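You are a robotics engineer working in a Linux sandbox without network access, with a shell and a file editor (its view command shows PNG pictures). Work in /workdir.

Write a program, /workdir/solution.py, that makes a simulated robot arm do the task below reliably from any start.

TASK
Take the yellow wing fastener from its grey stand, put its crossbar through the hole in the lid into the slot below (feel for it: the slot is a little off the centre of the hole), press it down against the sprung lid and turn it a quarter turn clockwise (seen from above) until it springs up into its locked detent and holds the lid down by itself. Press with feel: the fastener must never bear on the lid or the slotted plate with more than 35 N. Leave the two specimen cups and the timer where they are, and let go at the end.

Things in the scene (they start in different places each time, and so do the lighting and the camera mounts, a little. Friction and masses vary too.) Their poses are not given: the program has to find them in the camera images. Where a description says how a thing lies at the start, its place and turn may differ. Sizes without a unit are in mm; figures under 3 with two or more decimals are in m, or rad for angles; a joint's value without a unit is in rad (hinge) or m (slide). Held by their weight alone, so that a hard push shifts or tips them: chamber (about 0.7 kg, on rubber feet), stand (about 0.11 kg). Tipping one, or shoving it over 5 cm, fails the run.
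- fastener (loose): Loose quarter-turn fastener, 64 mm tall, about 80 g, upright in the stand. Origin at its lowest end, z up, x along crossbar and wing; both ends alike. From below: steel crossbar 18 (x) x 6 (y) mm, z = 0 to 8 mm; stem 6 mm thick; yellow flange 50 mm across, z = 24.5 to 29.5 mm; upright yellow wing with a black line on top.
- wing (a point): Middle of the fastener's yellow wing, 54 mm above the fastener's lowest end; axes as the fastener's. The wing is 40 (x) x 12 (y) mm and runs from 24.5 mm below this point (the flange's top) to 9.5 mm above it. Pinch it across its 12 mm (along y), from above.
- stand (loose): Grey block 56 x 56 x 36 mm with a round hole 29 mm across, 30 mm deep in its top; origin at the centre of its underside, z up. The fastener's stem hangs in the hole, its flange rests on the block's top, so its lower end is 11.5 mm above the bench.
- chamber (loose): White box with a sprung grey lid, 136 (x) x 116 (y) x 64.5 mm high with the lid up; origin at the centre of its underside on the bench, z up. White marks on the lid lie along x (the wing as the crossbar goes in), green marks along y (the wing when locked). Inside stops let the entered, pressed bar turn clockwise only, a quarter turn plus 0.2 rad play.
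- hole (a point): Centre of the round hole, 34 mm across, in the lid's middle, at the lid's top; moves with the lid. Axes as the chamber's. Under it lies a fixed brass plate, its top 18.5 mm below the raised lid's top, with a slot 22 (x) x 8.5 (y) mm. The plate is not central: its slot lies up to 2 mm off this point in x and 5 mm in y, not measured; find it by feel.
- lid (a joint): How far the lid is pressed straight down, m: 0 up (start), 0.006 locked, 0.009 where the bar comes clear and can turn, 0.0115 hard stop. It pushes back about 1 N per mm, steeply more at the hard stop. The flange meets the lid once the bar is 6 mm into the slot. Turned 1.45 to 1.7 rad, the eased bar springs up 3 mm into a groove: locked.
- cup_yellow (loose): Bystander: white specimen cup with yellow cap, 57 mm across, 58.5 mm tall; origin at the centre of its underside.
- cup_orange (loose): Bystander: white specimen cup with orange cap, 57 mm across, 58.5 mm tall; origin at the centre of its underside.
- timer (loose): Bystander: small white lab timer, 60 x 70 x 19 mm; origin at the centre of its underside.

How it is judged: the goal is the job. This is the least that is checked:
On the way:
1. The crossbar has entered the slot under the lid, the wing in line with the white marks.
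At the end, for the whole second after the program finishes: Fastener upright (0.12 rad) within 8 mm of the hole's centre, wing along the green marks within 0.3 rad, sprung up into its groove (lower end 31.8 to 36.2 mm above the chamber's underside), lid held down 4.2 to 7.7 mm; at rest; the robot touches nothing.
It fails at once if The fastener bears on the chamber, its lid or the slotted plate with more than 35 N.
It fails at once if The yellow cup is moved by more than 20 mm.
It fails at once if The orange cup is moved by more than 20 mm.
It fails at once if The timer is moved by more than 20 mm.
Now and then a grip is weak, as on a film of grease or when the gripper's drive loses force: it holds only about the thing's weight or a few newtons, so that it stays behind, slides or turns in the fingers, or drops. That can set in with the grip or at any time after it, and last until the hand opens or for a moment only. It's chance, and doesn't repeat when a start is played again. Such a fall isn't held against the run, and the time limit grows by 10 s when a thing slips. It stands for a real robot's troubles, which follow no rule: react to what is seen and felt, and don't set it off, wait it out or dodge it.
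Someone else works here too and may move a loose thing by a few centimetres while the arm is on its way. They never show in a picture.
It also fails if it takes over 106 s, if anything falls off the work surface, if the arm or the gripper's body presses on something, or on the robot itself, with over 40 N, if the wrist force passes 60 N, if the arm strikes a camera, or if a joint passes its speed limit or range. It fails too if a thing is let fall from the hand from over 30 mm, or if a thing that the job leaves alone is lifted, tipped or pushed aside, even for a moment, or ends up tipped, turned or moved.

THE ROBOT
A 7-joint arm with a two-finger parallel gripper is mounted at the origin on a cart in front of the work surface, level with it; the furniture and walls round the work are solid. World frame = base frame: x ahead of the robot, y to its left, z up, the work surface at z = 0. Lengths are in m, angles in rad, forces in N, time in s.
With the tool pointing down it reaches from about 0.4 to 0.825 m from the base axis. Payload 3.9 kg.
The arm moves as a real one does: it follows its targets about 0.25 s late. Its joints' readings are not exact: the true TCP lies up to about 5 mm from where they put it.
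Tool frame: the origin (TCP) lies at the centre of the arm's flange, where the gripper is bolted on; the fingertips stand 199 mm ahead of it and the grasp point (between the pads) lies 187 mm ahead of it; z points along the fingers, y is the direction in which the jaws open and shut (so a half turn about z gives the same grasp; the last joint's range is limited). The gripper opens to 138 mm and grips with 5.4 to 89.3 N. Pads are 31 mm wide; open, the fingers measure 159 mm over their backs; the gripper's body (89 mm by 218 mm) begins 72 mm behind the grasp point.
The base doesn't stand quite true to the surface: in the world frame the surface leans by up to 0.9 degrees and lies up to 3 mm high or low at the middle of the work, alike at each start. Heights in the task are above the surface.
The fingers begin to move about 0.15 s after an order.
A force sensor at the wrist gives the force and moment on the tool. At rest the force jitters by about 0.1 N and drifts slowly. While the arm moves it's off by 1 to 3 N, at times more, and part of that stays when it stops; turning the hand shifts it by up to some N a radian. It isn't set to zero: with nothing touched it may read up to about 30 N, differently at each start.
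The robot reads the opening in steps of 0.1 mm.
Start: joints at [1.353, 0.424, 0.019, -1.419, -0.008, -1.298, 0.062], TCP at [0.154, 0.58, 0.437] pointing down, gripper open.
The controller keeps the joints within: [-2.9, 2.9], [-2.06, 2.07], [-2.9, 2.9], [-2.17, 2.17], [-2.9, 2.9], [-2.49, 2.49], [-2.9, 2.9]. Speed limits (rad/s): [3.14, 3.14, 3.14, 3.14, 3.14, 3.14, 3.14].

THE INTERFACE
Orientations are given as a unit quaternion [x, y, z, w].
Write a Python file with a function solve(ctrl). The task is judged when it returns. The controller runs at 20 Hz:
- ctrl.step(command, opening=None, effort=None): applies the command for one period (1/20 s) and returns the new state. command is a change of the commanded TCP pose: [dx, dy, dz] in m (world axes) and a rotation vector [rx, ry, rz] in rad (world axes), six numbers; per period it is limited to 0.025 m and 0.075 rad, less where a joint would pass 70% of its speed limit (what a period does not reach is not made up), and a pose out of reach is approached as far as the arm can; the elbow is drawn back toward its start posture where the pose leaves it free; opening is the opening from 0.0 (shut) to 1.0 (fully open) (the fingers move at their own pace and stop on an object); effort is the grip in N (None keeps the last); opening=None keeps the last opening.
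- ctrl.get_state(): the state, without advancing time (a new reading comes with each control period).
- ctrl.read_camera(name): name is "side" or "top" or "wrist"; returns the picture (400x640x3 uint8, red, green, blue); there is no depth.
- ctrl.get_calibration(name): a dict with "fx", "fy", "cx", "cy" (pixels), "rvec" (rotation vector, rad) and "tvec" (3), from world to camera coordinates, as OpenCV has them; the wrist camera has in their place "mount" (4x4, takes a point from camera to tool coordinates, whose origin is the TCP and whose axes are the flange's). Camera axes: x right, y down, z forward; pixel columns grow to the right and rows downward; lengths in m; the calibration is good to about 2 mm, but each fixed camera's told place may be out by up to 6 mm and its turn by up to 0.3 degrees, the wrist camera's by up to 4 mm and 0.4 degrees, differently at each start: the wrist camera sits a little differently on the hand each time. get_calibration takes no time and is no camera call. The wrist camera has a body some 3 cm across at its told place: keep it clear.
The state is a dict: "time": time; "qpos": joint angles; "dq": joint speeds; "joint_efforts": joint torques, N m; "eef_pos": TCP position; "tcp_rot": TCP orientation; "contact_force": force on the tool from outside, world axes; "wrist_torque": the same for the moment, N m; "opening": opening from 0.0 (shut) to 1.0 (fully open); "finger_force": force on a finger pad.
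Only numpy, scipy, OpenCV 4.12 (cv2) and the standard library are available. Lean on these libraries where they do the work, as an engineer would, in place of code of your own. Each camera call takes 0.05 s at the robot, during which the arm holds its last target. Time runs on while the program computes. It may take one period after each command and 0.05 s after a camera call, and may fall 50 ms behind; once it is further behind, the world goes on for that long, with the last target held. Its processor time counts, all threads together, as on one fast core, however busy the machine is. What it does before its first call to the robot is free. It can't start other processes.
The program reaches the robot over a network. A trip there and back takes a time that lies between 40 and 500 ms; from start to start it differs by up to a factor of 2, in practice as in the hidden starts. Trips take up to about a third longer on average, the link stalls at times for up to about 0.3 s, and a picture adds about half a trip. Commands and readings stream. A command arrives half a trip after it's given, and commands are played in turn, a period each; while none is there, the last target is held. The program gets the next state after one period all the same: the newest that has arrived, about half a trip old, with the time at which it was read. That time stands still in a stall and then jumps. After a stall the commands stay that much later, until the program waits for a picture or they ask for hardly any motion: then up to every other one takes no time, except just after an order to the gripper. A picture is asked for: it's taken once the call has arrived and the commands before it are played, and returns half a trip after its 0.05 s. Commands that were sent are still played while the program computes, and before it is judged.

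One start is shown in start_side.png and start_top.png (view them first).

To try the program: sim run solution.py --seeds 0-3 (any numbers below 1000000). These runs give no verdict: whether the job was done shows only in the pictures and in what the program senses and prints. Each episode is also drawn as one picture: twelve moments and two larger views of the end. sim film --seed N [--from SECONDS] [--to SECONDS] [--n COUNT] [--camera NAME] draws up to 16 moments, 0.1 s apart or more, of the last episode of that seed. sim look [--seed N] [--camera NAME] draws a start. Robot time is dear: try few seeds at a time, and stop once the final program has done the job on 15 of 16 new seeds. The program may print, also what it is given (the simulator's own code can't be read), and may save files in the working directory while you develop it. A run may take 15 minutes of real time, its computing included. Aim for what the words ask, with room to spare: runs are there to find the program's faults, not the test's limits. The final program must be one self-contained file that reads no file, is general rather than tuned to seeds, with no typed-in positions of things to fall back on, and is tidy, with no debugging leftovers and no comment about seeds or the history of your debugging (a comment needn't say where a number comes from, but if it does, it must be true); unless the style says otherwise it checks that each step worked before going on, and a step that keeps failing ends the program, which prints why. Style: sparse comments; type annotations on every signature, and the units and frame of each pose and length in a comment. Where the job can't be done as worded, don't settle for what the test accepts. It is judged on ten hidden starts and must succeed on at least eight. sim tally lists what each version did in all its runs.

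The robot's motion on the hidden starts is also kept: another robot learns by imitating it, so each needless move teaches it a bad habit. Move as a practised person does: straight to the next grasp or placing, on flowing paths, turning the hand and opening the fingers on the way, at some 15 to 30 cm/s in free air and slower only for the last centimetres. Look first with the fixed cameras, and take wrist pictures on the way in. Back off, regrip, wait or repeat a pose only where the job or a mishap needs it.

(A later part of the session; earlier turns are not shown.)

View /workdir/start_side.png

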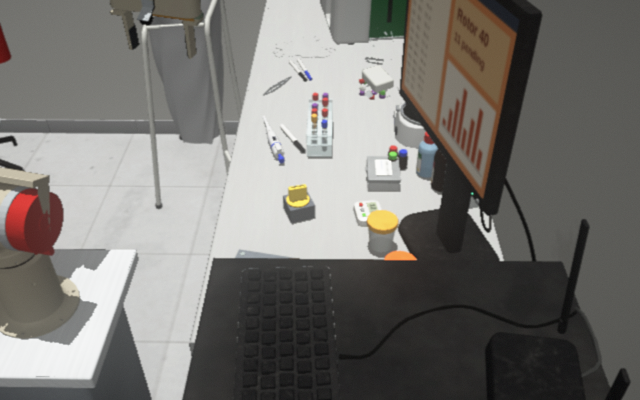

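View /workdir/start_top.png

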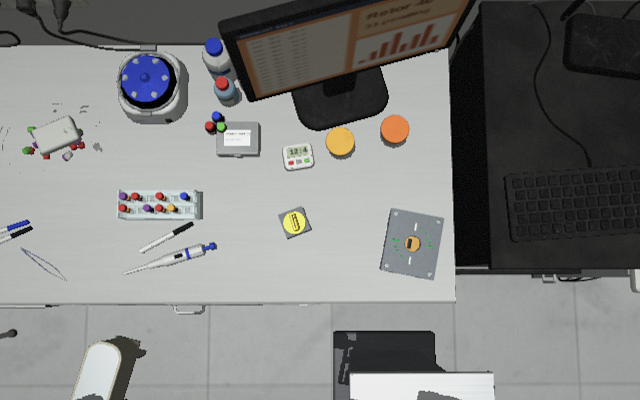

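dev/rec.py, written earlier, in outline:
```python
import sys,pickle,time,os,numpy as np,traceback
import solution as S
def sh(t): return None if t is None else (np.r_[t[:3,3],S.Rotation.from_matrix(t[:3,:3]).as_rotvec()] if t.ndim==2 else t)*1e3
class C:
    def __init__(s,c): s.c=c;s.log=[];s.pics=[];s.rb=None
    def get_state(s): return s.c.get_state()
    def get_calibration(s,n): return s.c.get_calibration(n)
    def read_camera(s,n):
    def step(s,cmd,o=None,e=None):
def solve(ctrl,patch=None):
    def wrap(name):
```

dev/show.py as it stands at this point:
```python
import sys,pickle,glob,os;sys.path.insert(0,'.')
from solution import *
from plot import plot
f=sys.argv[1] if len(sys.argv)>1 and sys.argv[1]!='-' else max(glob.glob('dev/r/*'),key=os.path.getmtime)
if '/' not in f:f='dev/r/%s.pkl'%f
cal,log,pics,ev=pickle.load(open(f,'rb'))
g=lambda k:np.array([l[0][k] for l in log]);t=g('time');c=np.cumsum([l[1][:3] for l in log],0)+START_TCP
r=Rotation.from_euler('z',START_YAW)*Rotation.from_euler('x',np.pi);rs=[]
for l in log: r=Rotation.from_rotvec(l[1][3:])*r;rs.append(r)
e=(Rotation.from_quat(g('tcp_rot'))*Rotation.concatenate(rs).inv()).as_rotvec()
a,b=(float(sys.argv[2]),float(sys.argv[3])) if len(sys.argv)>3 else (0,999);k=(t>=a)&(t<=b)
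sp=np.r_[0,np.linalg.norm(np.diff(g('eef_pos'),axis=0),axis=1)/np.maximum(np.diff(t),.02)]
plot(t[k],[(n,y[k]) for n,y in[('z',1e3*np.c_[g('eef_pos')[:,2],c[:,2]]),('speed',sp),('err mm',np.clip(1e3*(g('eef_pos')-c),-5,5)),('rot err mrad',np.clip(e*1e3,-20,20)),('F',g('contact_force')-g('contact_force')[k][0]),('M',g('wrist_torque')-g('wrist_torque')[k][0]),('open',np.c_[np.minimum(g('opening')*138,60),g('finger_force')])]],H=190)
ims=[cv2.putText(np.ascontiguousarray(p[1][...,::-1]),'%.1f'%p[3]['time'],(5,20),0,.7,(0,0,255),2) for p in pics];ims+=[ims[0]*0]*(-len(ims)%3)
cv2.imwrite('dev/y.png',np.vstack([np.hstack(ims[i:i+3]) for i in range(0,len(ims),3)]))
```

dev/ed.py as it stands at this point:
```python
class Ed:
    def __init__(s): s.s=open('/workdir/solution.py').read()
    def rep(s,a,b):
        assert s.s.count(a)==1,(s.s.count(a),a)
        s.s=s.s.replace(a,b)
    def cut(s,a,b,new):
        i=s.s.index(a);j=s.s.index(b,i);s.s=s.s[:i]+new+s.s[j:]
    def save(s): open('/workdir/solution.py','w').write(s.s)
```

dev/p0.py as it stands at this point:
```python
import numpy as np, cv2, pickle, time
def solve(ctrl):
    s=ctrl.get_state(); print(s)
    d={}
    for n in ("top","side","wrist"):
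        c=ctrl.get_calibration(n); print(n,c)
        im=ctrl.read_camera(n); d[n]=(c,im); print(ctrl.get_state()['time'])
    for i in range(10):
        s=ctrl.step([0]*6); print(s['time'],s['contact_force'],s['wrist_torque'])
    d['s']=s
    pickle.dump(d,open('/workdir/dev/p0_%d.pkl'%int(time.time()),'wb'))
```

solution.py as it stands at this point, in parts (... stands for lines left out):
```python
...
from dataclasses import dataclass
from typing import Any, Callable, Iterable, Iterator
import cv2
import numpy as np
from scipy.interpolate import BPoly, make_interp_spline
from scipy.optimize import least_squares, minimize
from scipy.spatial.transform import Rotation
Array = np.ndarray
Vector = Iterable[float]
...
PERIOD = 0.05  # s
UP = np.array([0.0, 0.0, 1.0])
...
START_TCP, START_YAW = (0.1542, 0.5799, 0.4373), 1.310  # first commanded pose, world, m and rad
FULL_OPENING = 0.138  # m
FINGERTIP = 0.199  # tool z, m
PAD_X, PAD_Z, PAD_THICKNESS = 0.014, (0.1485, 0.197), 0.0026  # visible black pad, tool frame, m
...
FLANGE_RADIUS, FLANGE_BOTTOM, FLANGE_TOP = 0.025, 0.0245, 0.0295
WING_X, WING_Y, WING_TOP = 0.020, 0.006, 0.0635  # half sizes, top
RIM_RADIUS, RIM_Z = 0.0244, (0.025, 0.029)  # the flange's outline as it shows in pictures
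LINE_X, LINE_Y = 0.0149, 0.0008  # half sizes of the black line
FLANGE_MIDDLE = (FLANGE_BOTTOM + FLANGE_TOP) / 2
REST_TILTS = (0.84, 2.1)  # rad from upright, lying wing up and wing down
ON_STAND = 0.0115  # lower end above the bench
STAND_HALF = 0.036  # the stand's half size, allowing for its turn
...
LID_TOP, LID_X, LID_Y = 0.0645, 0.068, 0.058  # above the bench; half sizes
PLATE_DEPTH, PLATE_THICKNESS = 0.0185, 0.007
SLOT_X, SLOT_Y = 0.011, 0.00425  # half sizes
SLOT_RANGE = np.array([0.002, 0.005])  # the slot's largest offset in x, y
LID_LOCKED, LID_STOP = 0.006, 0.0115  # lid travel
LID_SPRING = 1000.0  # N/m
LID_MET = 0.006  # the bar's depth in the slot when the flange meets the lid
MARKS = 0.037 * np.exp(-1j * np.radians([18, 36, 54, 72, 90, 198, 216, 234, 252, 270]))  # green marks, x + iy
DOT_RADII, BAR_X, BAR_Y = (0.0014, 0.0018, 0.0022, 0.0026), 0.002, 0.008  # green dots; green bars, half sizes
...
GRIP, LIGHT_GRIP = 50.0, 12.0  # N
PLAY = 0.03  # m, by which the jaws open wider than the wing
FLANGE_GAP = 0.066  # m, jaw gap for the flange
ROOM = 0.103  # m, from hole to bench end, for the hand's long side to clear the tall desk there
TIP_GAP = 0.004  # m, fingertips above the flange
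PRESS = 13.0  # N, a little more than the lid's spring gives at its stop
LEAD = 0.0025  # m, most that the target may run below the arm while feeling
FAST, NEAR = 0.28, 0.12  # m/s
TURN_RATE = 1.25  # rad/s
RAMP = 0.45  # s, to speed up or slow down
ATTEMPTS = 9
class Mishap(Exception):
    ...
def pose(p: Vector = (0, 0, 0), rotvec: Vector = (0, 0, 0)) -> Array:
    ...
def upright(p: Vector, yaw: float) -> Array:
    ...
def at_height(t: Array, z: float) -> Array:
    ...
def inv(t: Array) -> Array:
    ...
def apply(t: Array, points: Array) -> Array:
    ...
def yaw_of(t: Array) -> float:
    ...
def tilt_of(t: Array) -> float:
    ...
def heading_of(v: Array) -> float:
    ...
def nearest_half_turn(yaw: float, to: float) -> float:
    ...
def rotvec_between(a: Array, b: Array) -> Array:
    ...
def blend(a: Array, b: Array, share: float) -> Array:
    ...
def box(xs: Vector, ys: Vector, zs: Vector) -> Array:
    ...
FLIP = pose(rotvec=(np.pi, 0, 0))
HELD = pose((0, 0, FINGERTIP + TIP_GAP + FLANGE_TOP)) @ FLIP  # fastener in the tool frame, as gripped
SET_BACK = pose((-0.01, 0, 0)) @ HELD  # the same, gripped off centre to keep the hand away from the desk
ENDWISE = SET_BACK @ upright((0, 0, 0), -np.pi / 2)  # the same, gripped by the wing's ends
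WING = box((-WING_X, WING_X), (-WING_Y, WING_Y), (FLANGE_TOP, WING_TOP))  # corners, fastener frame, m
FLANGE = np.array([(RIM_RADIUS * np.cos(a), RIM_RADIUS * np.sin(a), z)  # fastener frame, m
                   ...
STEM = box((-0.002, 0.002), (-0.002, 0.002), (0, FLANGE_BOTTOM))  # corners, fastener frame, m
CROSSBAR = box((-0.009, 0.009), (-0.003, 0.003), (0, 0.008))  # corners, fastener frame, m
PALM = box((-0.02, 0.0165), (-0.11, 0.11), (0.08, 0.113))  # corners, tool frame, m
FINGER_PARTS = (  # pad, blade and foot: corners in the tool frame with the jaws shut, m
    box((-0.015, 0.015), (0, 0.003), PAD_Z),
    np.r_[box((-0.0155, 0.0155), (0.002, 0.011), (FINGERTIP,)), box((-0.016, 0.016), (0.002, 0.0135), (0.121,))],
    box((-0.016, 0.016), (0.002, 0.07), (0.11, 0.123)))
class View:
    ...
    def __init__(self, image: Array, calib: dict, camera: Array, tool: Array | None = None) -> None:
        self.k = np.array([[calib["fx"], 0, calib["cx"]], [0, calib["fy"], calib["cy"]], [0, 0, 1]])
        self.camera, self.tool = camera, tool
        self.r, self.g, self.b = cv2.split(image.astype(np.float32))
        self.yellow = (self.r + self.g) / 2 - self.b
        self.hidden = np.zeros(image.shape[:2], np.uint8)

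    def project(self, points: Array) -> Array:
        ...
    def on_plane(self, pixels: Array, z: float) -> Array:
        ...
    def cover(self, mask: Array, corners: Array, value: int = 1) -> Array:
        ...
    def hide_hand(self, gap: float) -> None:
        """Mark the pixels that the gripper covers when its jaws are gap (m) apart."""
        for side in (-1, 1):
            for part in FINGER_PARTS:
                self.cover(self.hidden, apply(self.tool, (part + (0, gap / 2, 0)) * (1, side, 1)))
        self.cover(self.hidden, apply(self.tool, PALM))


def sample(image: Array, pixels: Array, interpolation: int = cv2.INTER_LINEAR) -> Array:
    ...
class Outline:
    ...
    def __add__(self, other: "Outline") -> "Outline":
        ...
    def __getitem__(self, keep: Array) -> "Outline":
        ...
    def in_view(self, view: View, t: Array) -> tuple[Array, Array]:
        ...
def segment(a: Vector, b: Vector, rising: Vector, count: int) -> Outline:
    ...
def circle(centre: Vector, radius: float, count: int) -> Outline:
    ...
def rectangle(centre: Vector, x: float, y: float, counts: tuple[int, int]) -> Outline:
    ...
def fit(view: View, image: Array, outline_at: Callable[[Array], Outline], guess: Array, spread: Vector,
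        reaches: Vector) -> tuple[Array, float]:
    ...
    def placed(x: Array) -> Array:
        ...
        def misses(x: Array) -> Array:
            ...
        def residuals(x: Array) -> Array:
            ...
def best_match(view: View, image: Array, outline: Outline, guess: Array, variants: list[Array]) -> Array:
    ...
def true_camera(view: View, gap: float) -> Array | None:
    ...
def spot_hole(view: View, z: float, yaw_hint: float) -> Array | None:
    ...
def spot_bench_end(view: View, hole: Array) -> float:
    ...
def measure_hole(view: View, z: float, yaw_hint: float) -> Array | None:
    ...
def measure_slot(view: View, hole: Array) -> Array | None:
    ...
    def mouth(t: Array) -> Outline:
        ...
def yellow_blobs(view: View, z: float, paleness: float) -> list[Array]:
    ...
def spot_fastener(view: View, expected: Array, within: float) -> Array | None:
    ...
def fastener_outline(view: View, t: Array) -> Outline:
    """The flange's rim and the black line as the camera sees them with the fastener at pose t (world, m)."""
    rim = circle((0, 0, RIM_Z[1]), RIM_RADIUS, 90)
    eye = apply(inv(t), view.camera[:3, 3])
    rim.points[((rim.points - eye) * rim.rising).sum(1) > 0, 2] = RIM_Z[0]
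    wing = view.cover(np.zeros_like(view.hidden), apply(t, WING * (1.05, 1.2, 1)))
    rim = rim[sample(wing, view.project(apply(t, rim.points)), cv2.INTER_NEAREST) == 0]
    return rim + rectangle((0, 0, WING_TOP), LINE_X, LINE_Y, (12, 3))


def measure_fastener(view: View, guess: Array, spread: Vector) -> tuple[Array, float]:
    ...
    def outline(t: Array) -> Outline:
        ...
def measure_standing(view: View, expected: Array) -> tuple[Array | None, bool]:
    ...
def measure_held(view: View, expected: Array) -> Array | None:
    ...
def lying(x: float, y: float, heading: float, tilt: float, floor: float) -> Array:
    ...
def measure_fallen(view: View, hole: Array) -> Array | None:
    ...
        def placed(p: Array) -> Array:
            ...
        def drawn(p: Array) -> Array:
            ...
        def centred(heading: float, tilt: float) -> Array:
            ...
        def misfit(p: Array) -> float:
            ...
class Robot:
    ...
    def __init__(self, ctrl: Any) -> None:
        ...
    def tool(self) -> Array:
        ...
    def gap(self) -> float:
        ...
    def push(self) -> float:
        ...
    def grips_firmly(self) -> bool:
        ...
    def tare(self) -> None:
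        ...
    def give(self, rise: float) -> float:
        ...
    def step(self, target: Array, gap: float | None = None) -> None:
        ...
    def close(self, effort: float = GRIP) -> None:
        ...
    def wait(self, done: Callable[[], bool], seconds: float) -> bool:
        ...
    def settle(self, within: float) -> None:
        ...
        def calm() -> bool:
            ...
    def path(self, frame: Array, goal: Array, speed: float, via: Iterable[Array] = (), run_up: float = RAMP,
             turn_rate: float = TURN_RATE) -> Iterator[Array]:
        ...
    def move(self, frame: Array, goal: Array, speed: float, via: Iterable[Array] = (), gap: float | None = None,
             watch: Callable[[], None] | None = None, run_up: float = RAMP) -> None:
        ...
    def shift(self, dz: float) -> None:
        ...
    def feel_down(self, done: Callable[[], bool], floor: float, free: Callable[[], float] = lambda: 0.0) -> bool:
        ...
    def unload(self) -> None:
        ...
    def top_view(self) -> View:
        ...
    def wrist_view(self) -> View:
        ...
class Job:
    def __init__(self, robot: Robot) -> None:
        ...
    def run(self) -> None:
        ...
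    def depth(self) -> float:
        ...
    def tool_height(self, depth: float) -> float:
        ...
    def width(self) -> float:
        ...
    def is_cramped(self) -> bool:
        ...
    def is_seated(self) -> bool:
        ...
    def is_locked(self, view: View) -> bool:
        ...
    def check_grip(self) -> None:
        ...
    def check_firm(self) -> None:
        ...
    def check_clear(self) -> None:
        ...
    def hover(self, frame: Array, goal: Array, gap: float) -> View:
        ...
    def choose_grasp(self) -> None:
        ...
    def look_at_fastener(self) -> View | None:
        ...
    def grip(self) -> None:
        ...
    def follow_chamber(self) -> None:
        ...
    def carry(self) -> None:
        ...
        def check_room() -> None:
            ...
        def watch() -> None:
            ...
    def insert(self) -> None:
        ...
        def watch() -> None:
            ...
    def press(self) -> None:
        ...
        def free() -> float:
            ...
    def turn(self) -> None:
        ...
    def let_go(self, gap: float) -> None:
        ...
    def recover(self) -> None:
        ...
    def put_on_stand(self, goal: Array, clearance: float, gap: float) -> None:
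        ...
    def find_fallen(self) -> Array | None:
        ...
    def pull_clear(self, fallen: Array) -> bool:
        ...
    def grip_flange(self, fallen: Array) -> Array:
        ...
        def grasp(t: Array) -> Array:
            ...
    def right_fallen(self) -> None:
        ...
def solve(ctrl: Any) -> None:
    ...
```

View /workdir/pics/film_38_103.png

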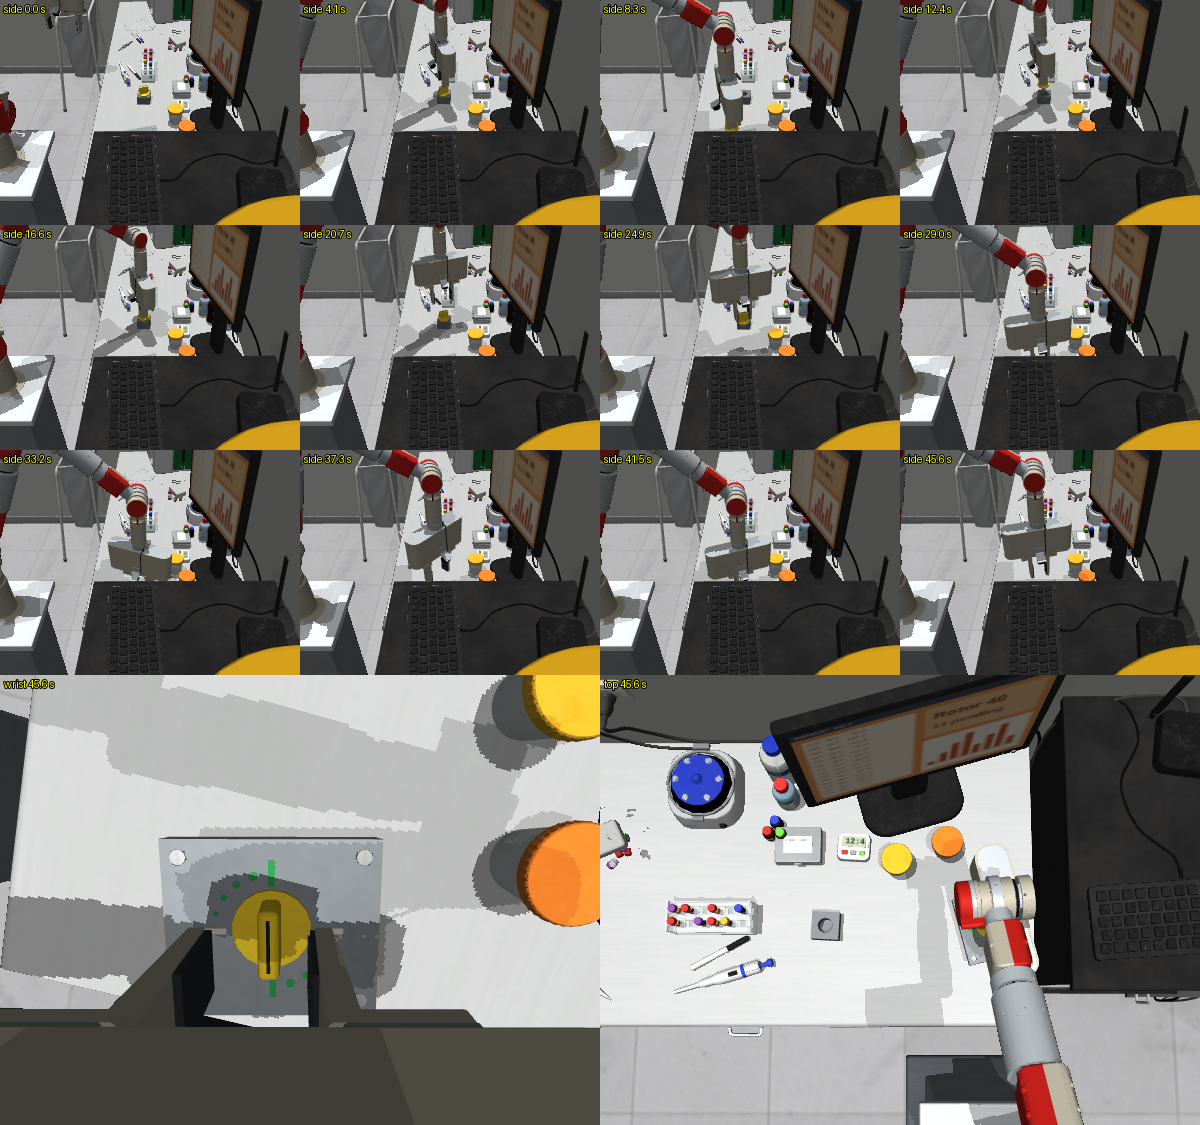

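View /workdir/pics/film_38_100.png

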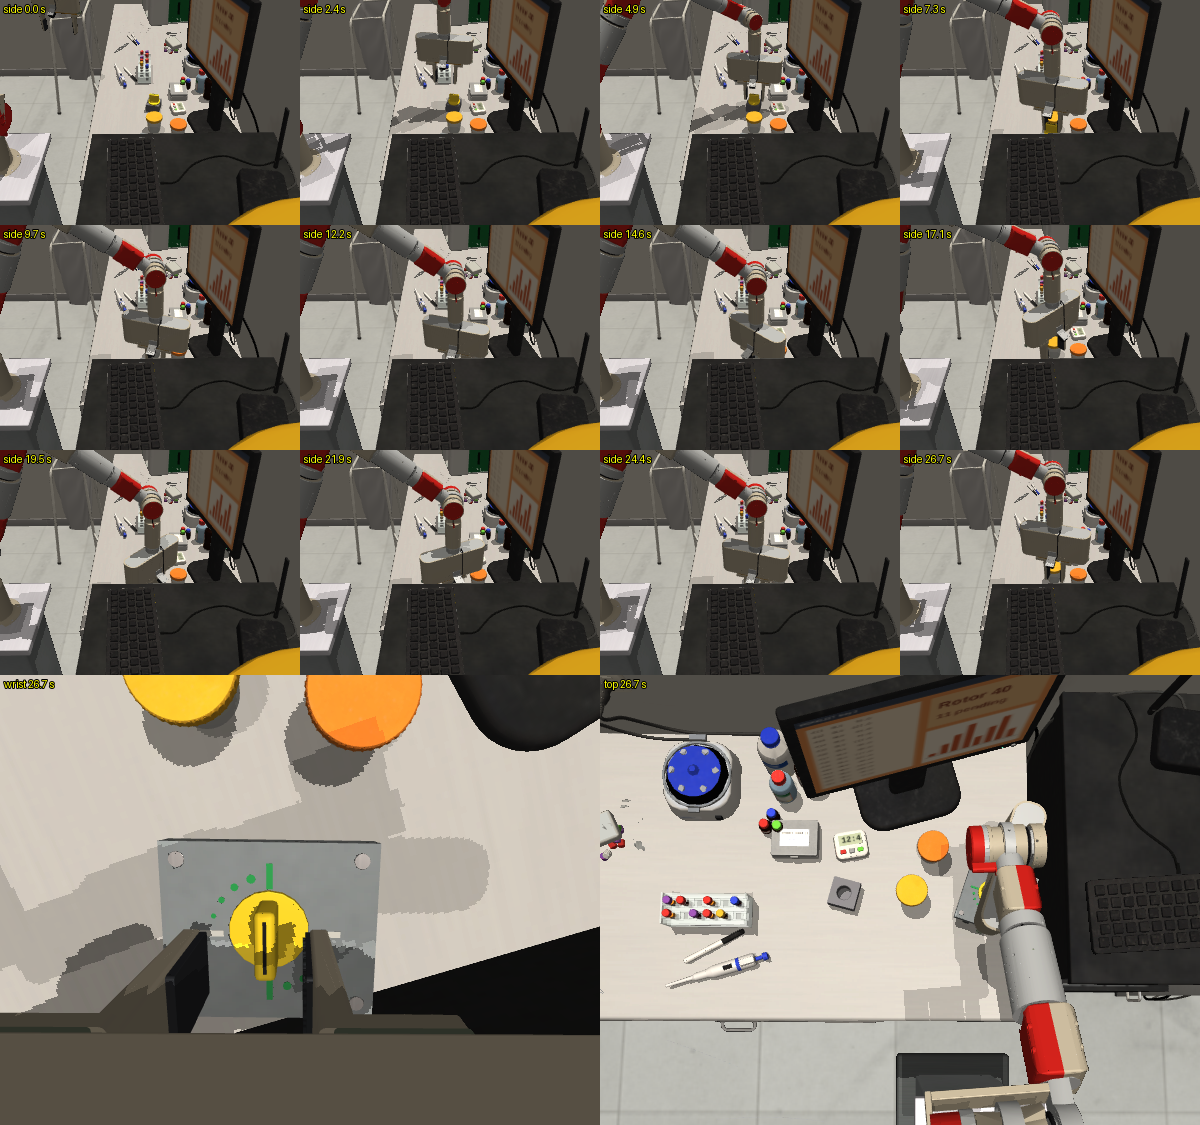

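```bash
cd /workdir && sim run solution.py --seeds 104-109 | grep -v drawn
```

```text
seed 104: ran (20.57 s, 0.08 s of it while the program computed)
  peaks (forces smoothed over 0.04 s; joint_speed as a share of its limit): {'wrist_N': 17.71, 'joint_speed': 0.34}
  printed:
    Mishap at 9.9 s: the grip is weak.
    The lid is held down 0.8 mm, the wing is +1.57 rad off the green marks.
    The lid is held down 6.0 mm, the wing is +0.00 rad off the green marks.
    The fastener is locked.
seed 105: ran (18.43 s)
  peaks (forces smoothed over 0.04 s; joint_speed as a share of its limit): {'wrist_N': 16.5, 'joint_speed': 0.34}; upsets: ['chamber was moved 29 mm at 6.1 s']
  printed:
    The lid is held down 6.2 mm, the wing is +0.00 rad off the green marks.
    The fastener is locked.
seed 106: stopped at 106.01 s: out of time (106.01 s, 0.38 s of it while the program computed)
  peaks (forces smoothed over 0.04 s; joint_speed as a share of its limit): {'wrist_N': 9.36, 'joint_speed': 0.45}
  printed:
    Mishap at 9.9 s: the fastener cannot be made out in the fingers.
    Mishap at 27.3 s: the fastener cannot be made out in the fingers.
    Mishap at 45.1 s: the fastener cannot be made out in the fingers.
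    Mishap at 58.0 s: the grip is weak.
    Mishap at 65.5 s: the fastener cannot be made out in the fingers.
    Mishap at 78.2 s: the grip is weak.
    Mishap at 85.9 s: the fastener cannot be made out in the fingers.
    Mishap at 99.5 s: the grip is weak.
seed 107: ran (18.79 s)
  peaks (forces smoothed over 0.04 s; joint_speed as a share of its limit): {'wrist_N': 18.78, 'joint_speed': 0.33}
  printed:
    The lid is held down 6.2 mm, the wing is +0.01 rad off the green marks.
    The fastener is locked.
seed 108: ran (18.08 s)
  peaks (forces smoothed over 0.04 s; joint_speed as a share of its limit): {'wrist_N': 14.99, 'joint_speed': 0.35}; upsets: ['chamber was moved 27 mm at 6.0 s']
  printed:
    The lid is held down 6.1 mm, the wing is +0.01 rad off the green marks.
    The fastener is locked.
seed 109: ran (19.71 s)
  peaks (forces smoothed over 0.04 s; joint_speed as a share of its limit): {'wrist_N': 15.16, 'joint_speed': 0.34}
  printed:
    The lid is held down 6.3 mm, the wing is +0.00 rad off the green marks.
    The fastener is locked.
6 run
```

```bash
cd /workdir && cat > dev/short.py <<'E'
import sys;sys.path.insert(0,'/workdir/dev')
import rec
def patch(S,c):
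    def r(self): raise S.Mishap('stop')
    S.Job.recover=r
def solve(ctrl): rec.solve(ctrl,patch)
E
sim run dev/short.py --seeds 106 | cut -c1-200; python3 dev/show.py -; cat dev/t5.py
```

View /workdir/dev/y.png

```text
seed 106: ran (7.48 s)
  peaks (forces smoothed over 0.04 s; joint_speed as a share of its limit): {'wrist_N': 4.05, 'joint_speed': 0.14}
  printed:
     look_at_fastener 0.2-3.4 [  566.4   293.1    14.1    -9.6     1.2 -1153.5] was [  566.2   284.6 -1204.3] mount [-1.5 -0.6  2.1 -0.2  3.1 -1.1]
     grip 3.4-5.6 held [0.  0.4 1.  0.  0.  0. ] room 85 hole [619.3   0.7  64.5 -21.7] slot [0. 0.]
     carry 5.6-6.0 held [0.  0.4 1.  0.  0.  0. ] room 85 hole [619.3   0.7  64.5   0.    0.  -21.7] slot [0. 0.]
    Mishap at 6.0 s: the grip is weak.
    Giving up: stop.
     log /workdir/dev/r/2216462.pkl
seed 106 drawn, picture: /workdir/pics/film_45_106.png
1 run
import sys,pickle,glob,time;sys.path.insert(0,'.')
from solution import *
np.set_printoptions(precision=1,suppress=True,linewidth=160)
def T(s): return pose(s['eef_pos'],Rotation.from_quat(s['tcp_rot']).as_rotvec())
def sh(t): return None if t is None else np.r_[t[:3,3],Rotation.from_matrix(t[:3,:3]).as_rotvec()]*1e3
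rng=np.random.default_rng(0)
for f in sorted(glob.glob('dev/r/*')):
    cal,log,pics,ev=pickle.load(open(f,'rb'));w=cal['wrist'];c=cal['top'];v=View(pics[0][1],c,inv(pose(c['tvec'],c['rvec'])));top=spot_fastener(v,pose(ON_STAND*UP),np.inf)
    p=pics[1];t=T(p[3]);g=p[3]['opening']*.138;v=View(p[1],w,t@w['mount'],t);v.camera=true_camera(v,g);mount=inv(t)@v.camera;v.hide_hand(g);F,ex=measure_standing(v,top)
    print(f[-11:],sh(top)[[0,1,5]],ex,sh(F)[[0,1,2,5]],end=' ')
    for p in pics:
        g=p[3]['opening']*.138
        if p[0]=='wrist' and p[3]['finger_force']>10:
            t=T(p[3]);v=View(p[1],w,t@mount,t);v.hide_hand(g);H=ENDWISE if g>.03 else HELD;a=measure_held(v,H);print(None if a is None else sh(inv(H)@a),end=' ')
            for k in range(2):
                t0=time.process_time();d=pose((rng.uniform(-.007,.007),0,-rng.uniform(0,.018)))@pose((0,0,.17),(0,rng.uniform(-.15,.15),0))@pose((0,0,-.17));b=measure_held(v,d@a)
                print('|',None if b is None else sh(inv(a)@b)[[0,1,2,4 if H is HELD else 3]],end=' ')
            break
    print()
```

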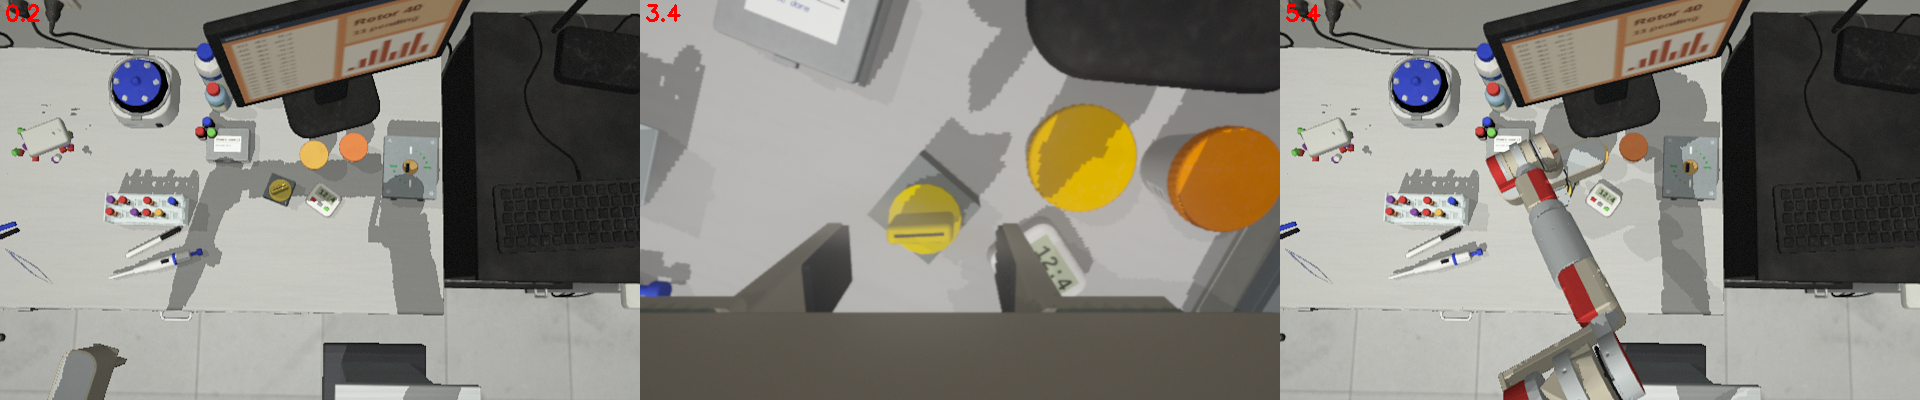

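```bash
cd /workdir && python3 - <<'E'
import pickle,numpy as np
cal,log,pics,ev=pickle.load(open('dev/r/2216462.pkl','rb'))
for s,c,o in log:
    if 5<s['time']: print('%.2f z%.1f gap %.1f ff %.1f'%(s['time'],s['eef_pos'][2]*1e3,s['opening']*138,s['finger_force']),s['contact_force'].round(1),o)
E
cat > dev/short.py <<'E'
import sys;sys.path.insert(0,'/workdir/dev')
import rec
def patch(S,c):
    og=rec.ORIG['recover']
    def r(self):
        if self.robot.state['time']>8 and abs(self.robot.tool[1,3]-self.hole[1,3])<.05: raise S.Mishap('stop')
        og(self)
    S.Job.recover=r
def solve(ctrl): rec.solve(ctrl,patch)
E
sim run dev/short.py --seeds 106 | cut -c1-200; python3 dev/show.py -
```

View /workdir/dev/y.png

```text
5.47 z245.7 gap 64.1 ff 0.0 [ 2.6 -3.6  1.6] None
5.53 z245.6 gap 49.0 ff 0.0 [ 2.5 -3.6  1.8] None
5.58 z245.6 gap 39.7 ff 50.4 [ 2.4 -3.6  1.2] None
5.63 z245.6 gap 39.7 ff 50.0 [ 2.4 -3.7  2.4] None
5.68 z245.5 gap 39.7 ff 50.0 [ 2.5 -3.7  2.7] None
5.73 z245.5 gap 39.7 ff 50.0 [ 2.4 -3.6  3.1] None
5.78 z245.5 gap 39.7 ff 50.0 [ 2.4 -3.7  3.7] None
5.83 z245.5 gap 39.7 ff 50.0 [ 2.5 -3.6  4.3] None
5.88 z245.5 gap 39.7 ff 50.0 [ 2.4 -3.6  5.1] None
5.93 z245.5 gap 39.7 ff 50.0 [ 2.5 -3.6  5.7] None
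5.99 z245.5 gap 39.7 ff 50.0 [ 2.5 -3.6  6.5] None
6.03 z245.4 gap 39.9 ff 28.0 [ 2.6 -3.5  4.9] None
seed 106: ran (11.37 s, 0.11 s of it while the program computed)
  peaks (forces smoothed over 0.04 s; joint_speed as a share of its limit): {'wrist_N': 4.5, 'joint_speed': 0.44}
  printed:
     look_at_fastener 0.2-3.4 [  566.4   293.1    14.1    -9.6     1.2 -1153.5] was [  566.2   284.6 -1204.3] mount [-1.5 -0.6  2.1 -0.2  3.1 -1.1]
     grip 3.4-5.6 held [0.  0.4 1.  0.  0.  0. ] room 85 hole [619.3   0.7  64.5 -21.7] slot [0. 0.]
     carry 5.6-9.9 held [0.  0.4 1.  0.  0.  0. ] room 85 hole [619.3   0.7  64.5   0.    0.  -21.7] slot [0. 0.]
    Mishap at 9.9 s: the fastener cannot be made out in the fingers.
    Giving up: stop.
     log /workdir/dev/r/2216926.pkl
seed 106 drawn, picture: /workdir/pics/film_46_106.png
1 run
```

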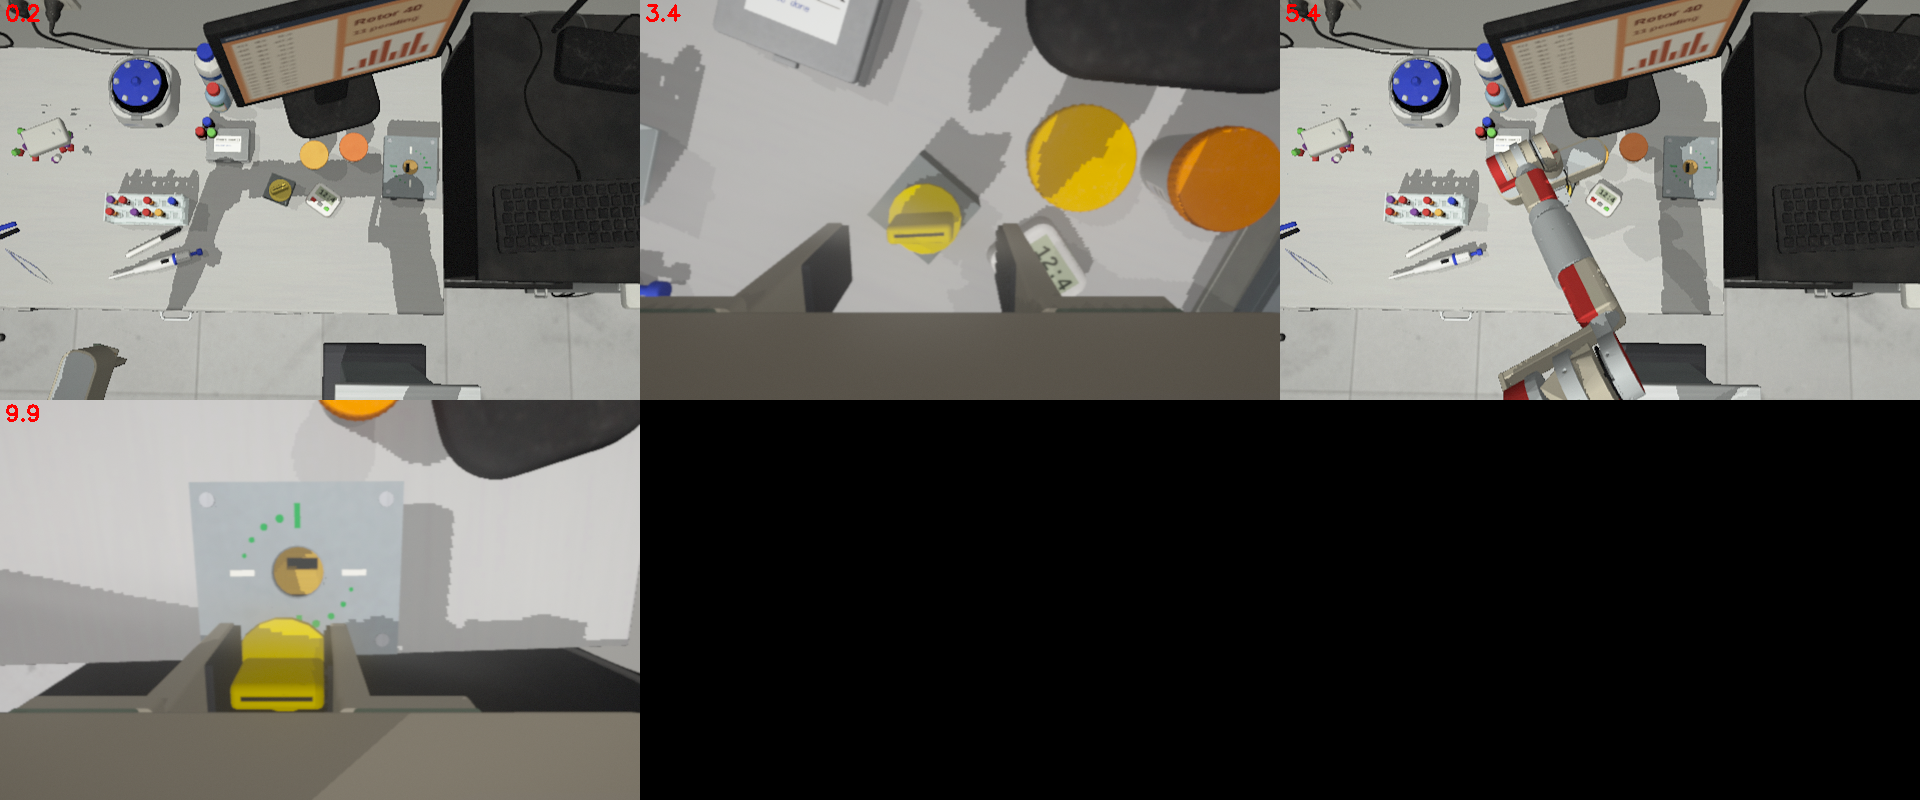

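```bash
cd /workdir && cat > dev/t6.py <<'E'
import sys,pickle,glob;sys.path.insert(0,'.')
import solution as S
from solution import *
np.set_printoptions(precision=1,suppress=True,linewidth=160)
def T(s): return pose(s['eef_pos'],Rotation.from_quat(s['tcp_rot']).as_rotvec())
def sh(t): return None if t is None else np.r_[t[:3,3],Rotation.from_matrix(t[:3,:3]).as_rotvec()]*1e3
mf=S.measure_fastener;rs=[]
def m(v,g,s):
    r=mf(v,g,s);rs.append(r);return r
S.measure_fastener=m
ims=[]
for f in sorted(glob.glob('dev/r/*')):
    cal,log,pics,ev=pickle.load(open(f,'rb'));w=cal['wrist']
    p=pics[1];t=T(p[3]);g=p[3]['opening']*.138;v=View(p[1],w,t@w['mount'],t);v.camera=true_camera(v,g);mount=inv(t)@v.camera
    for p in pics:
        g=p[3]['opening']*.138
        if p[0]=='wrist' and p[3]['finger_force']>10:
            t=T(p[3]);v=View(p[1],w,t@mount,t);v.hide_hand(g);H=ENDWISE if g>.03 else HELD;rs.clear();a=measure_held(v,H)
            print(f[-11:],g>.03,None if a is None else sh(inv(H)@a),['%.2f'%r[1] for r in rs])
            if g>.03:
                im=p[1][:,:,::-1].copy();im[v.hidden>0]//=2;im=cv2.resize(im,None,fx=4,fy=4,interpolation=cv2.INTER_CUBIC)
                for P,c in((t@H,(255,0,0)),(rs[-1][0],(0,0,255))):
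                    for q in v.project(apply(P,fastener_outline(v,P).points)): cv2.circle(im,tuple((q*4+1.5).astype(int)),2,c,-1)
                c=(v.project(apply(t@H,np.array([0,0,.045])))*4).astype(int);ims.append(im[c[1]-280:c[1]+220,c[0]-280:c[0]+280])
            break
while len(ims)%3: ims.append(ims[0]*0)
cv2.imwrite('dev/z.png',np.vstack([np.hstack(ims[i:i+3]) for i in range(0,len(ims),3)]))
E
python3 dev/t6.py
```

View /workdir/dev/z.png

```text
2176172.pkl False [ 0.3 -0.2 -0.7  0.1 -0.8  0.2] ['1.00', '1.00']
2179468.pkl False [ 0.2 -0.  -0.7  1.1 -0.4  1.6] ['1.00', '0.97']
2180605.pkl False [ 0.3  0.  -0.3  1.  -0.3  1.7] ['1.00', '1.00']
2181442.pkl False [ 0.1  0.2 -0.5  1.9  5.7  0.8] ['0.99', '1.00']
2181464.pkl False [-0.3 -0.  -0.7  1.9  2.3  0.9] ['1.00', '1.00']
2181521.pkl False [ 1.4 -0.1 -1.   1.  -1.3  1.4] ['0.99', '0.99']
2181532.pkl False [ 0.8 -0.1 -0.3  0.2 -0.6  1.1] ['0.99', '0.99']
2182128.pkl False [-0.4  0.4 -0.1  1.7  4.8 -1.7] ['1.00', '0.95']
2182180.pkl False [ 0.4 -0.1 -1.5  1.5  0.7 -0.6] ['1.00', '0.99']
2182219.pkl False [ 0.1 -0.1 -0.5 -0.5  3.3 -0.2] ['0.97', '0.99']
2189310.pkl False [-0.3 -0.  -0.1  0.4  1.3 -1.8] ['1.00', '1.00']
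2197171.pkl True [-0.2  3.2 -0.2 -2.5  1.1  2.9] ['0.50', '0.89', '0.88']
2198495.pkl True [-0.2  7.2 -0.1 -2.   2.   2.8] ['0.20', '0.75', '0.75']
2200072.pkl False [-1.4  0.1  0.5 -0.8  5.1  0.2] ['0.99', '0.99']
2200389.pkl False [ 1.  -0.1  1.7 -3.5  7.1  0. ] ['0.95', '0.91']
2205206.pkl True [ 0.3  0.2 -0.7 -0.5 -0.2  5.3] ['0.85', '0.91', '0.91']
2205748.pkl False [-0.8 -0.2 -0.1 -1.1 -0.3  0.5] ['1.00', '1.00']
2209520.pkl False [-2.5  0.3  0.2  0.4  7.9 -0.7] ['0.97', '0.99']
2210896.pkl False [-0.2  0.3 -0.8  2.4 -0.2 -1.4] ['0.99', '1.00']
2216926.pkl True None ['0.76', '0.73', '0.65']
```

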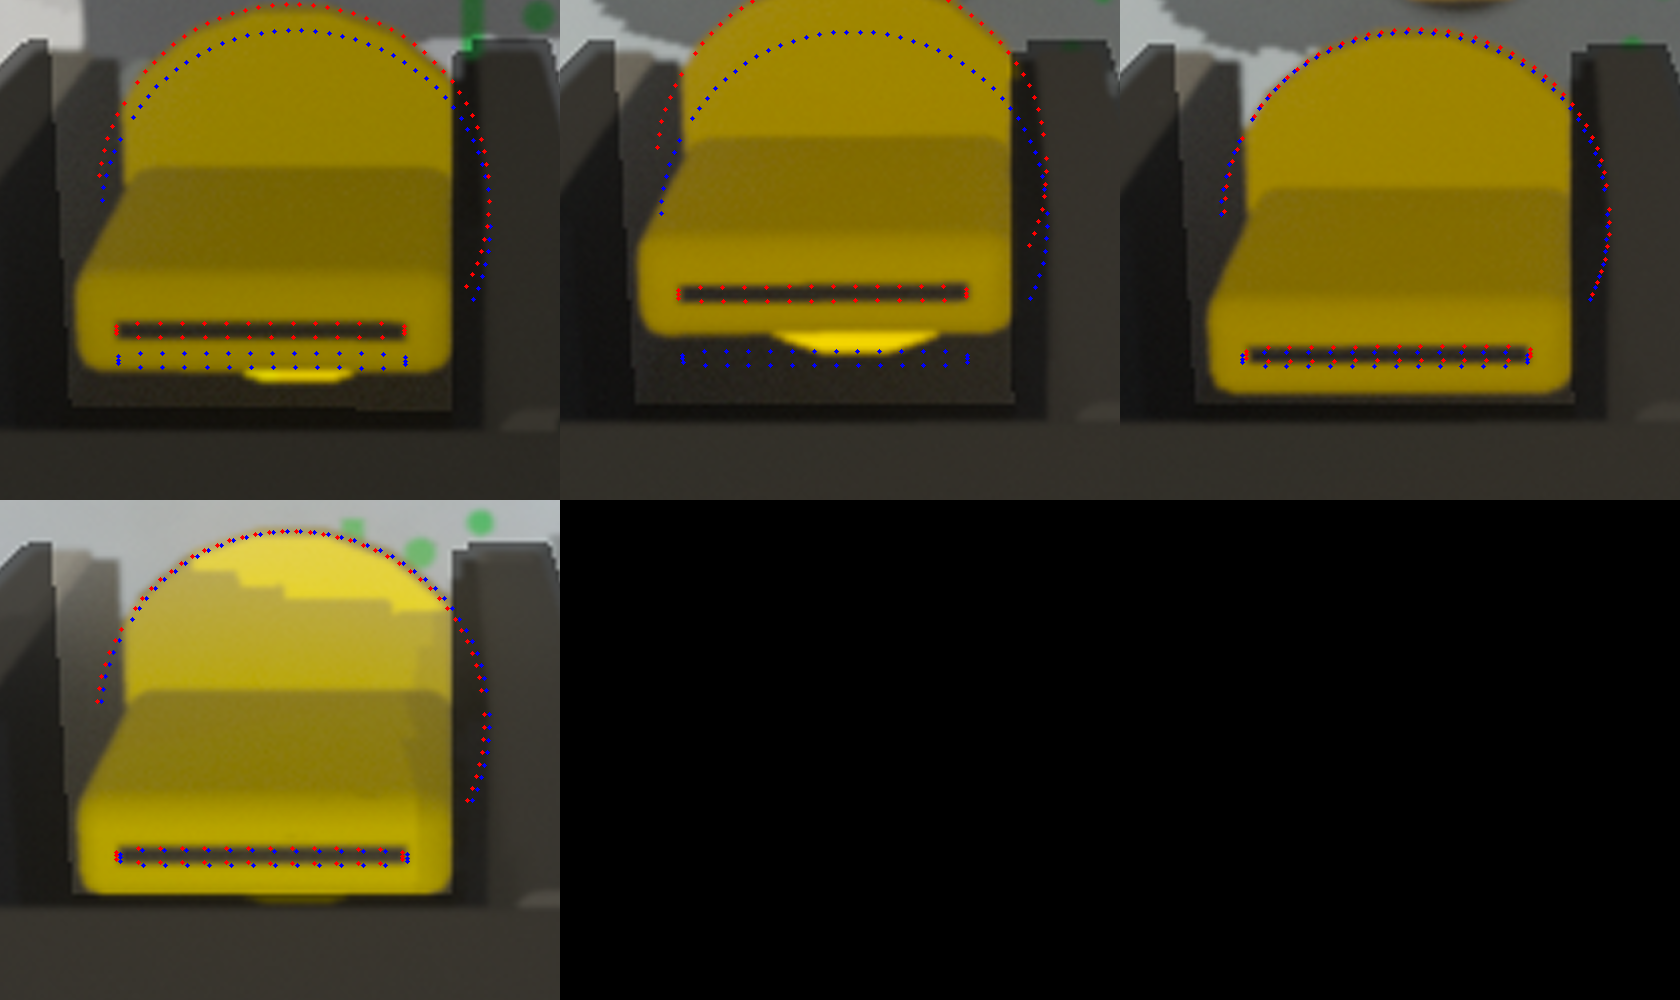

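```bash
cd /workdir && python3 - <<'E'
import sys;sys.path.insert(0,'dev')
from ed import Ed
e=Ed()
e.rep("        self.hidden = np.zeros(image.shape[:2], np.uint8)\n","        self.hand = np.zeros(image.shape[:2], np.uint8)  # pixels in the gripper's outline\n        self.hidden = self.hand.copy()  # pixels that are no use for fitting\n")
e.rep("self.cover(self.hidden, apply(self.tool, (part","self.cover(self.hand, apply(self.tool, (part")
e.rep("        self.cover(self.hidden, apply(self.tool, PALM))\n","        self.hidden = self.cover(self.hand, apply(self.tool, PALM)).copy()\n")
e.rep("""    wing = view.cover(np.zeros_like(view.hidden), apply(t, WING * (1.05, 1.2, 1)))
    rim = rim[sample(wing,""","""    in_front = view.cover(view.hand.copy(), apply(t, WING * (1.05, 1.2, 1)))
    rim = rim[sample(in_front,""")
e.save()
E
python3 dev/t6.py; python3 dev/t5.py | cut -c1-190
```

```text
2176172.pkl False [ 0.3 -0.2 -0.7  0.1 -0.8  0.2] ['1.00', '1.00']
2179468.pkl False [ 0.2 -0.  -0.7  1.1 -0.4  1.6] ['1.00', '0.97']
2180605.pkl False [ 0.3  0.  -0.3  1.  -0.3  1.7] ['1.00', '1.00']
2181442.pkl False [ 0.1  0.2 -0.5  1.9  5.7  0.8] ['0.99', '1.00']
2181464.pkl False [-0.3 -0.  -0.7  1.9  2.3  0.9] ['1.00', '1.00']
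2181521.pkl False [ 1.4 -0.1 -1.   1.  -1.3  1.4] ['0.99', '0.99']
2181532.pkl False [ 0.8 -0.1 -0.3  0.2 -0.6  1.1] ['0.99', '0.99']
2182128.pkl False [-0.4  0.4 -0.1  1.7  4.8 -1.7] ['1.00', '0.95']
2182180.pkl False [ 0.4 -0.1 -1.5  1.5  0.7 -0.6] ['1.00', '0.99']
2182219.pkl False [ 0.1 -0.1 -0.5 -0.5  3.3 -0.2] ['0.97', '0.99']
2189310.pkl False [-0.3 -0.  -0.1  0.4  1.3 -1.8] ['1.00', '1.00']
2197171.pkl True [-0.2  3.2 -0.1 -2.3  1.3  3.7] ['0.48', '0.98', '0.98']
2198495.pkl True [-0.2  7.2 -0.1 -2.   2.   3. ] ['0.20', '0.84', '0.83']
2200072.pkl False [-1.4  0.1  0.5 -0.8  5.1  0.2] ['0.99', '0.99']
2200389.pkl False [ 1.  -0.1  1.7 -3.5  7.1  0. ] ['0.95', '0.91']
2205206.pkl True [ 0.2  0.2 -0.6 -0.8 -0.2  6.1] ['0.93', '1.00']
2205748.pkl False [-0.8 -0.2 -0.1 -1.1 -0.3  0.5] ['1.00', '1.00']
2209520.pkl False [-2.5  0.3  0.2  0.4  7.9 -0.7] ['0.97', '0.99']
2210896.pkl False [-0.2  0.3 -0.8  2.4 -0.2 -1.4] ['0.99', '1.00']
2216926.pkl True [  0.1  -0.3  10.2 -91.2   1.   -0.5] ['0.88', '0.88']
2176172.pkl [555.9 370.7   0. ] True [551.2 373.3  12.7 -18.1] [ 0.3 -0.2 -0.7  0.1 -0.8  0.2] | [-0.   0.  -0.2 -1.3] | [ 0.  -0.  -0.2 -1.6] 
2179468.pkl [ 468.8  303.2 -209.4] True [ 466.8  318.6   13.4 -232.7] [ 0.2 -0.  -0.7  1.1 -0.4  1.6] | [ 0.   0.  -0.2 -1.6] | [-0.   0.  -0.2 -1.1] 
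2180605.pkl [ 468.8  303.2 -209.4] True [ 466.8  318.6   13.4 -232.7] [ 0.3  0.  -0.3  1.  -0.3  1.7] | [ 0.   0.  -0.2 -1.3] | [ 0.   0.  -0.1 -0.6] 
2181442.pkl [449.5 356.1 890.1] True [451.8 358.9  11.6 892.8] [ 0.1  0.2 -0.5  1.9  5.7  0.8] | [-0.1  0.1 -0.   2.8] | [-0.1  0.1  0.   2.7] 
2181464.pkl [375.6 382.1 785.4] True [371.4 391.   12.8 784.4] [-0.3 -0.  -0.7  1.9  2.3  0.9] | [-0.1  0.1 -0.3 -0.3] | [-0.   0.1 -0.2  0.2] 
2181521.pkl [452.4 336.6   0. ] True [447.4 346.3  13.4 -61.1] [ 1.4 -0.1 -1.   1.  -1.3  1.4] | [-0.   0.1 -0.6 -3.2] | [-0.   0.  -0.5 -3. ] 
2181532.pkl [527.5 313.5  52.4] True [530.  325.6  12.3  89.3] [ 0.8 -0.1 -0.3  0.2 -0.6  1.1] | [  1.7  -0.1   0.5 -54.3] | [-0.  -0.  -0.2 -0.9] 
2182072.pkl [ 545.4  312.2 -261.8] True [ 547.4  325.    13.2 -256.6] 
2182128.pkl [502.1 418.8 209.4] True [493.9 429.4  10.3 215.5] [-0.4  0.4 -0.1  1.7  4.8 -1.7] | [-0.3  0.1  0.7 13.2] | [-0.3  0.1  0.7 13.2] 
2182180.pkl [501.2 393.2 523.6] True [503.2 395.8  13.6 571.8] [ 0.4 -0.1 -1.5  1.5  0.7 -0.6] | [-0.1  0.1 -0.9 -2.8] | [-0.1  0.1 -0.9 -3. ] 
2182219.pkl [544.8 278.4   0. ] True [552.6 282.2  14.4 -76.6] [ 0.1 -0.1 -0.5 -0.5  3.3 -0.2] | [  1.5  -0.1   0.4 -46.5] | [-0.1 -0.  -0.2  0.5] 
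2184534.pkl [475.2 397.9 314.2] True [473.1 408.6  12.6 345.1] 
2184542.pkl [529.1 322.   52.4] True [532.3 328.9  13.4  97.8] 
2184553.pkl [579.  321.8 261.8] True [580.8 318.5  13.4 252.9] 
2184626.pkl [459.5 404.6 733. ] True [455.1 411.9  12.1 744.5] 
2184784.pkl [485.5 331.8   0. ] True [491.2 338.6  13.7  12.6] 
2184845.pkl [543.2 302.2 418.9] True [546.3 310.9  12.2 395.7] 
2189310.pkl [485.5 331.8   0. ] True [491.2 338.6  13.6  12.7] [-0.3 -0.  -0.1  0.4  1.3 -1.8] | [-0.   0.   0.2  1.4] | [-0.   0.   0.1  1.1] 
2192317.pkl [543.2 302.2 418.9] True [546.3 310.9  12.1 402.8] 
2197171.pkl [543.2 302.2 418.9] True [546.7 309.2  12.9 404.9] [-0.2  3.2 -0.1 -2.3  1.3  3.7] | [-0.1 -0.1  0.2 -3.4] | [-0.1 -0.   0.1 -1.6] 
2198495.pkl [579.  321.8 261.8] True [583.1 311.7  12.3 250.9] [-0.2  7.2 -0.1 -2.   2.   3. ] | [ -0.1  -0.2   0.8 -10.5] | [ -0.1  -0.2   0.9 -10.6] 
2200072.pkl [475.2 397.9 314.2] True [473.1 408.6  12.6 345.4] [-1.4  0.1  0.5 -0.8  5.1  0.2] | [-0.  -0.   0.4  2.9] | [-0.  -0.   0.5  3.4] 
2200389.pkl [529.1 322.   52.4] True [532.4 329.   13.4  97. ] [ 1.  -0.1  1.7 -3.5  7.1  0. ] | [  1.8  -0.2   1.1 -54.3] | [  2.2  -0.2   1.4 -68.1] 
2200923.pkl [459.5 404.6 733. ] True [455.  412.   12.1 742.9] 
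2205206.pkl [579.  321.8 261.8] True [578.9 319.9  12.9 259. ] [ 0.2  0.2 -0.6 -0.8 -0.2  6.1] | [-0.2 -0.2 -2.  12.7] | [-0.2 -0.1 -2.  13. ] 
2205748.pkl [590.2 290.6   0. ] True [592.1 296.7  13.   13.5] [-0.8 -0.2 -0.1 -1.1 -0.3  0.5] | [-0.  -0.  -0.2 -1.3] | [-0.  -0.  -0.1 -0.9] 
2209520.pkl [459.5 404.6 733. ] True [455.  412.   12.1 742.9] [-2.5  0.3  0.2  0.4  7.9 -0.7] | [-0.1  0.   1.   8. ] | [  1.8  -0.1   0.8 -57.7] 
2210896.pkl [534.2 295.4 418.9] True [532.6 292.5  14.  416.9] [-0.2  0.3 -0.8  2.4 -0.2 -1.4] | [-0.1  0.1 -0.2 -0. ] | [-0.   0.1 -0.2 -0.1] 
2216462.pkl [  566.2   284.6 -1204.3] True [  567.2   292.8    13.4 -1153.4] 
2216926.pkl [  566.2   284.6 -1204.3] True [  567.2   292.8    13.4 -1153.4] [  0.1  -0.3  10.2 -91.2   1.   -0.5] | [-0.1  0.1 -0.4  3.4] | [-0.  -0.   0.3 -2.6]
```

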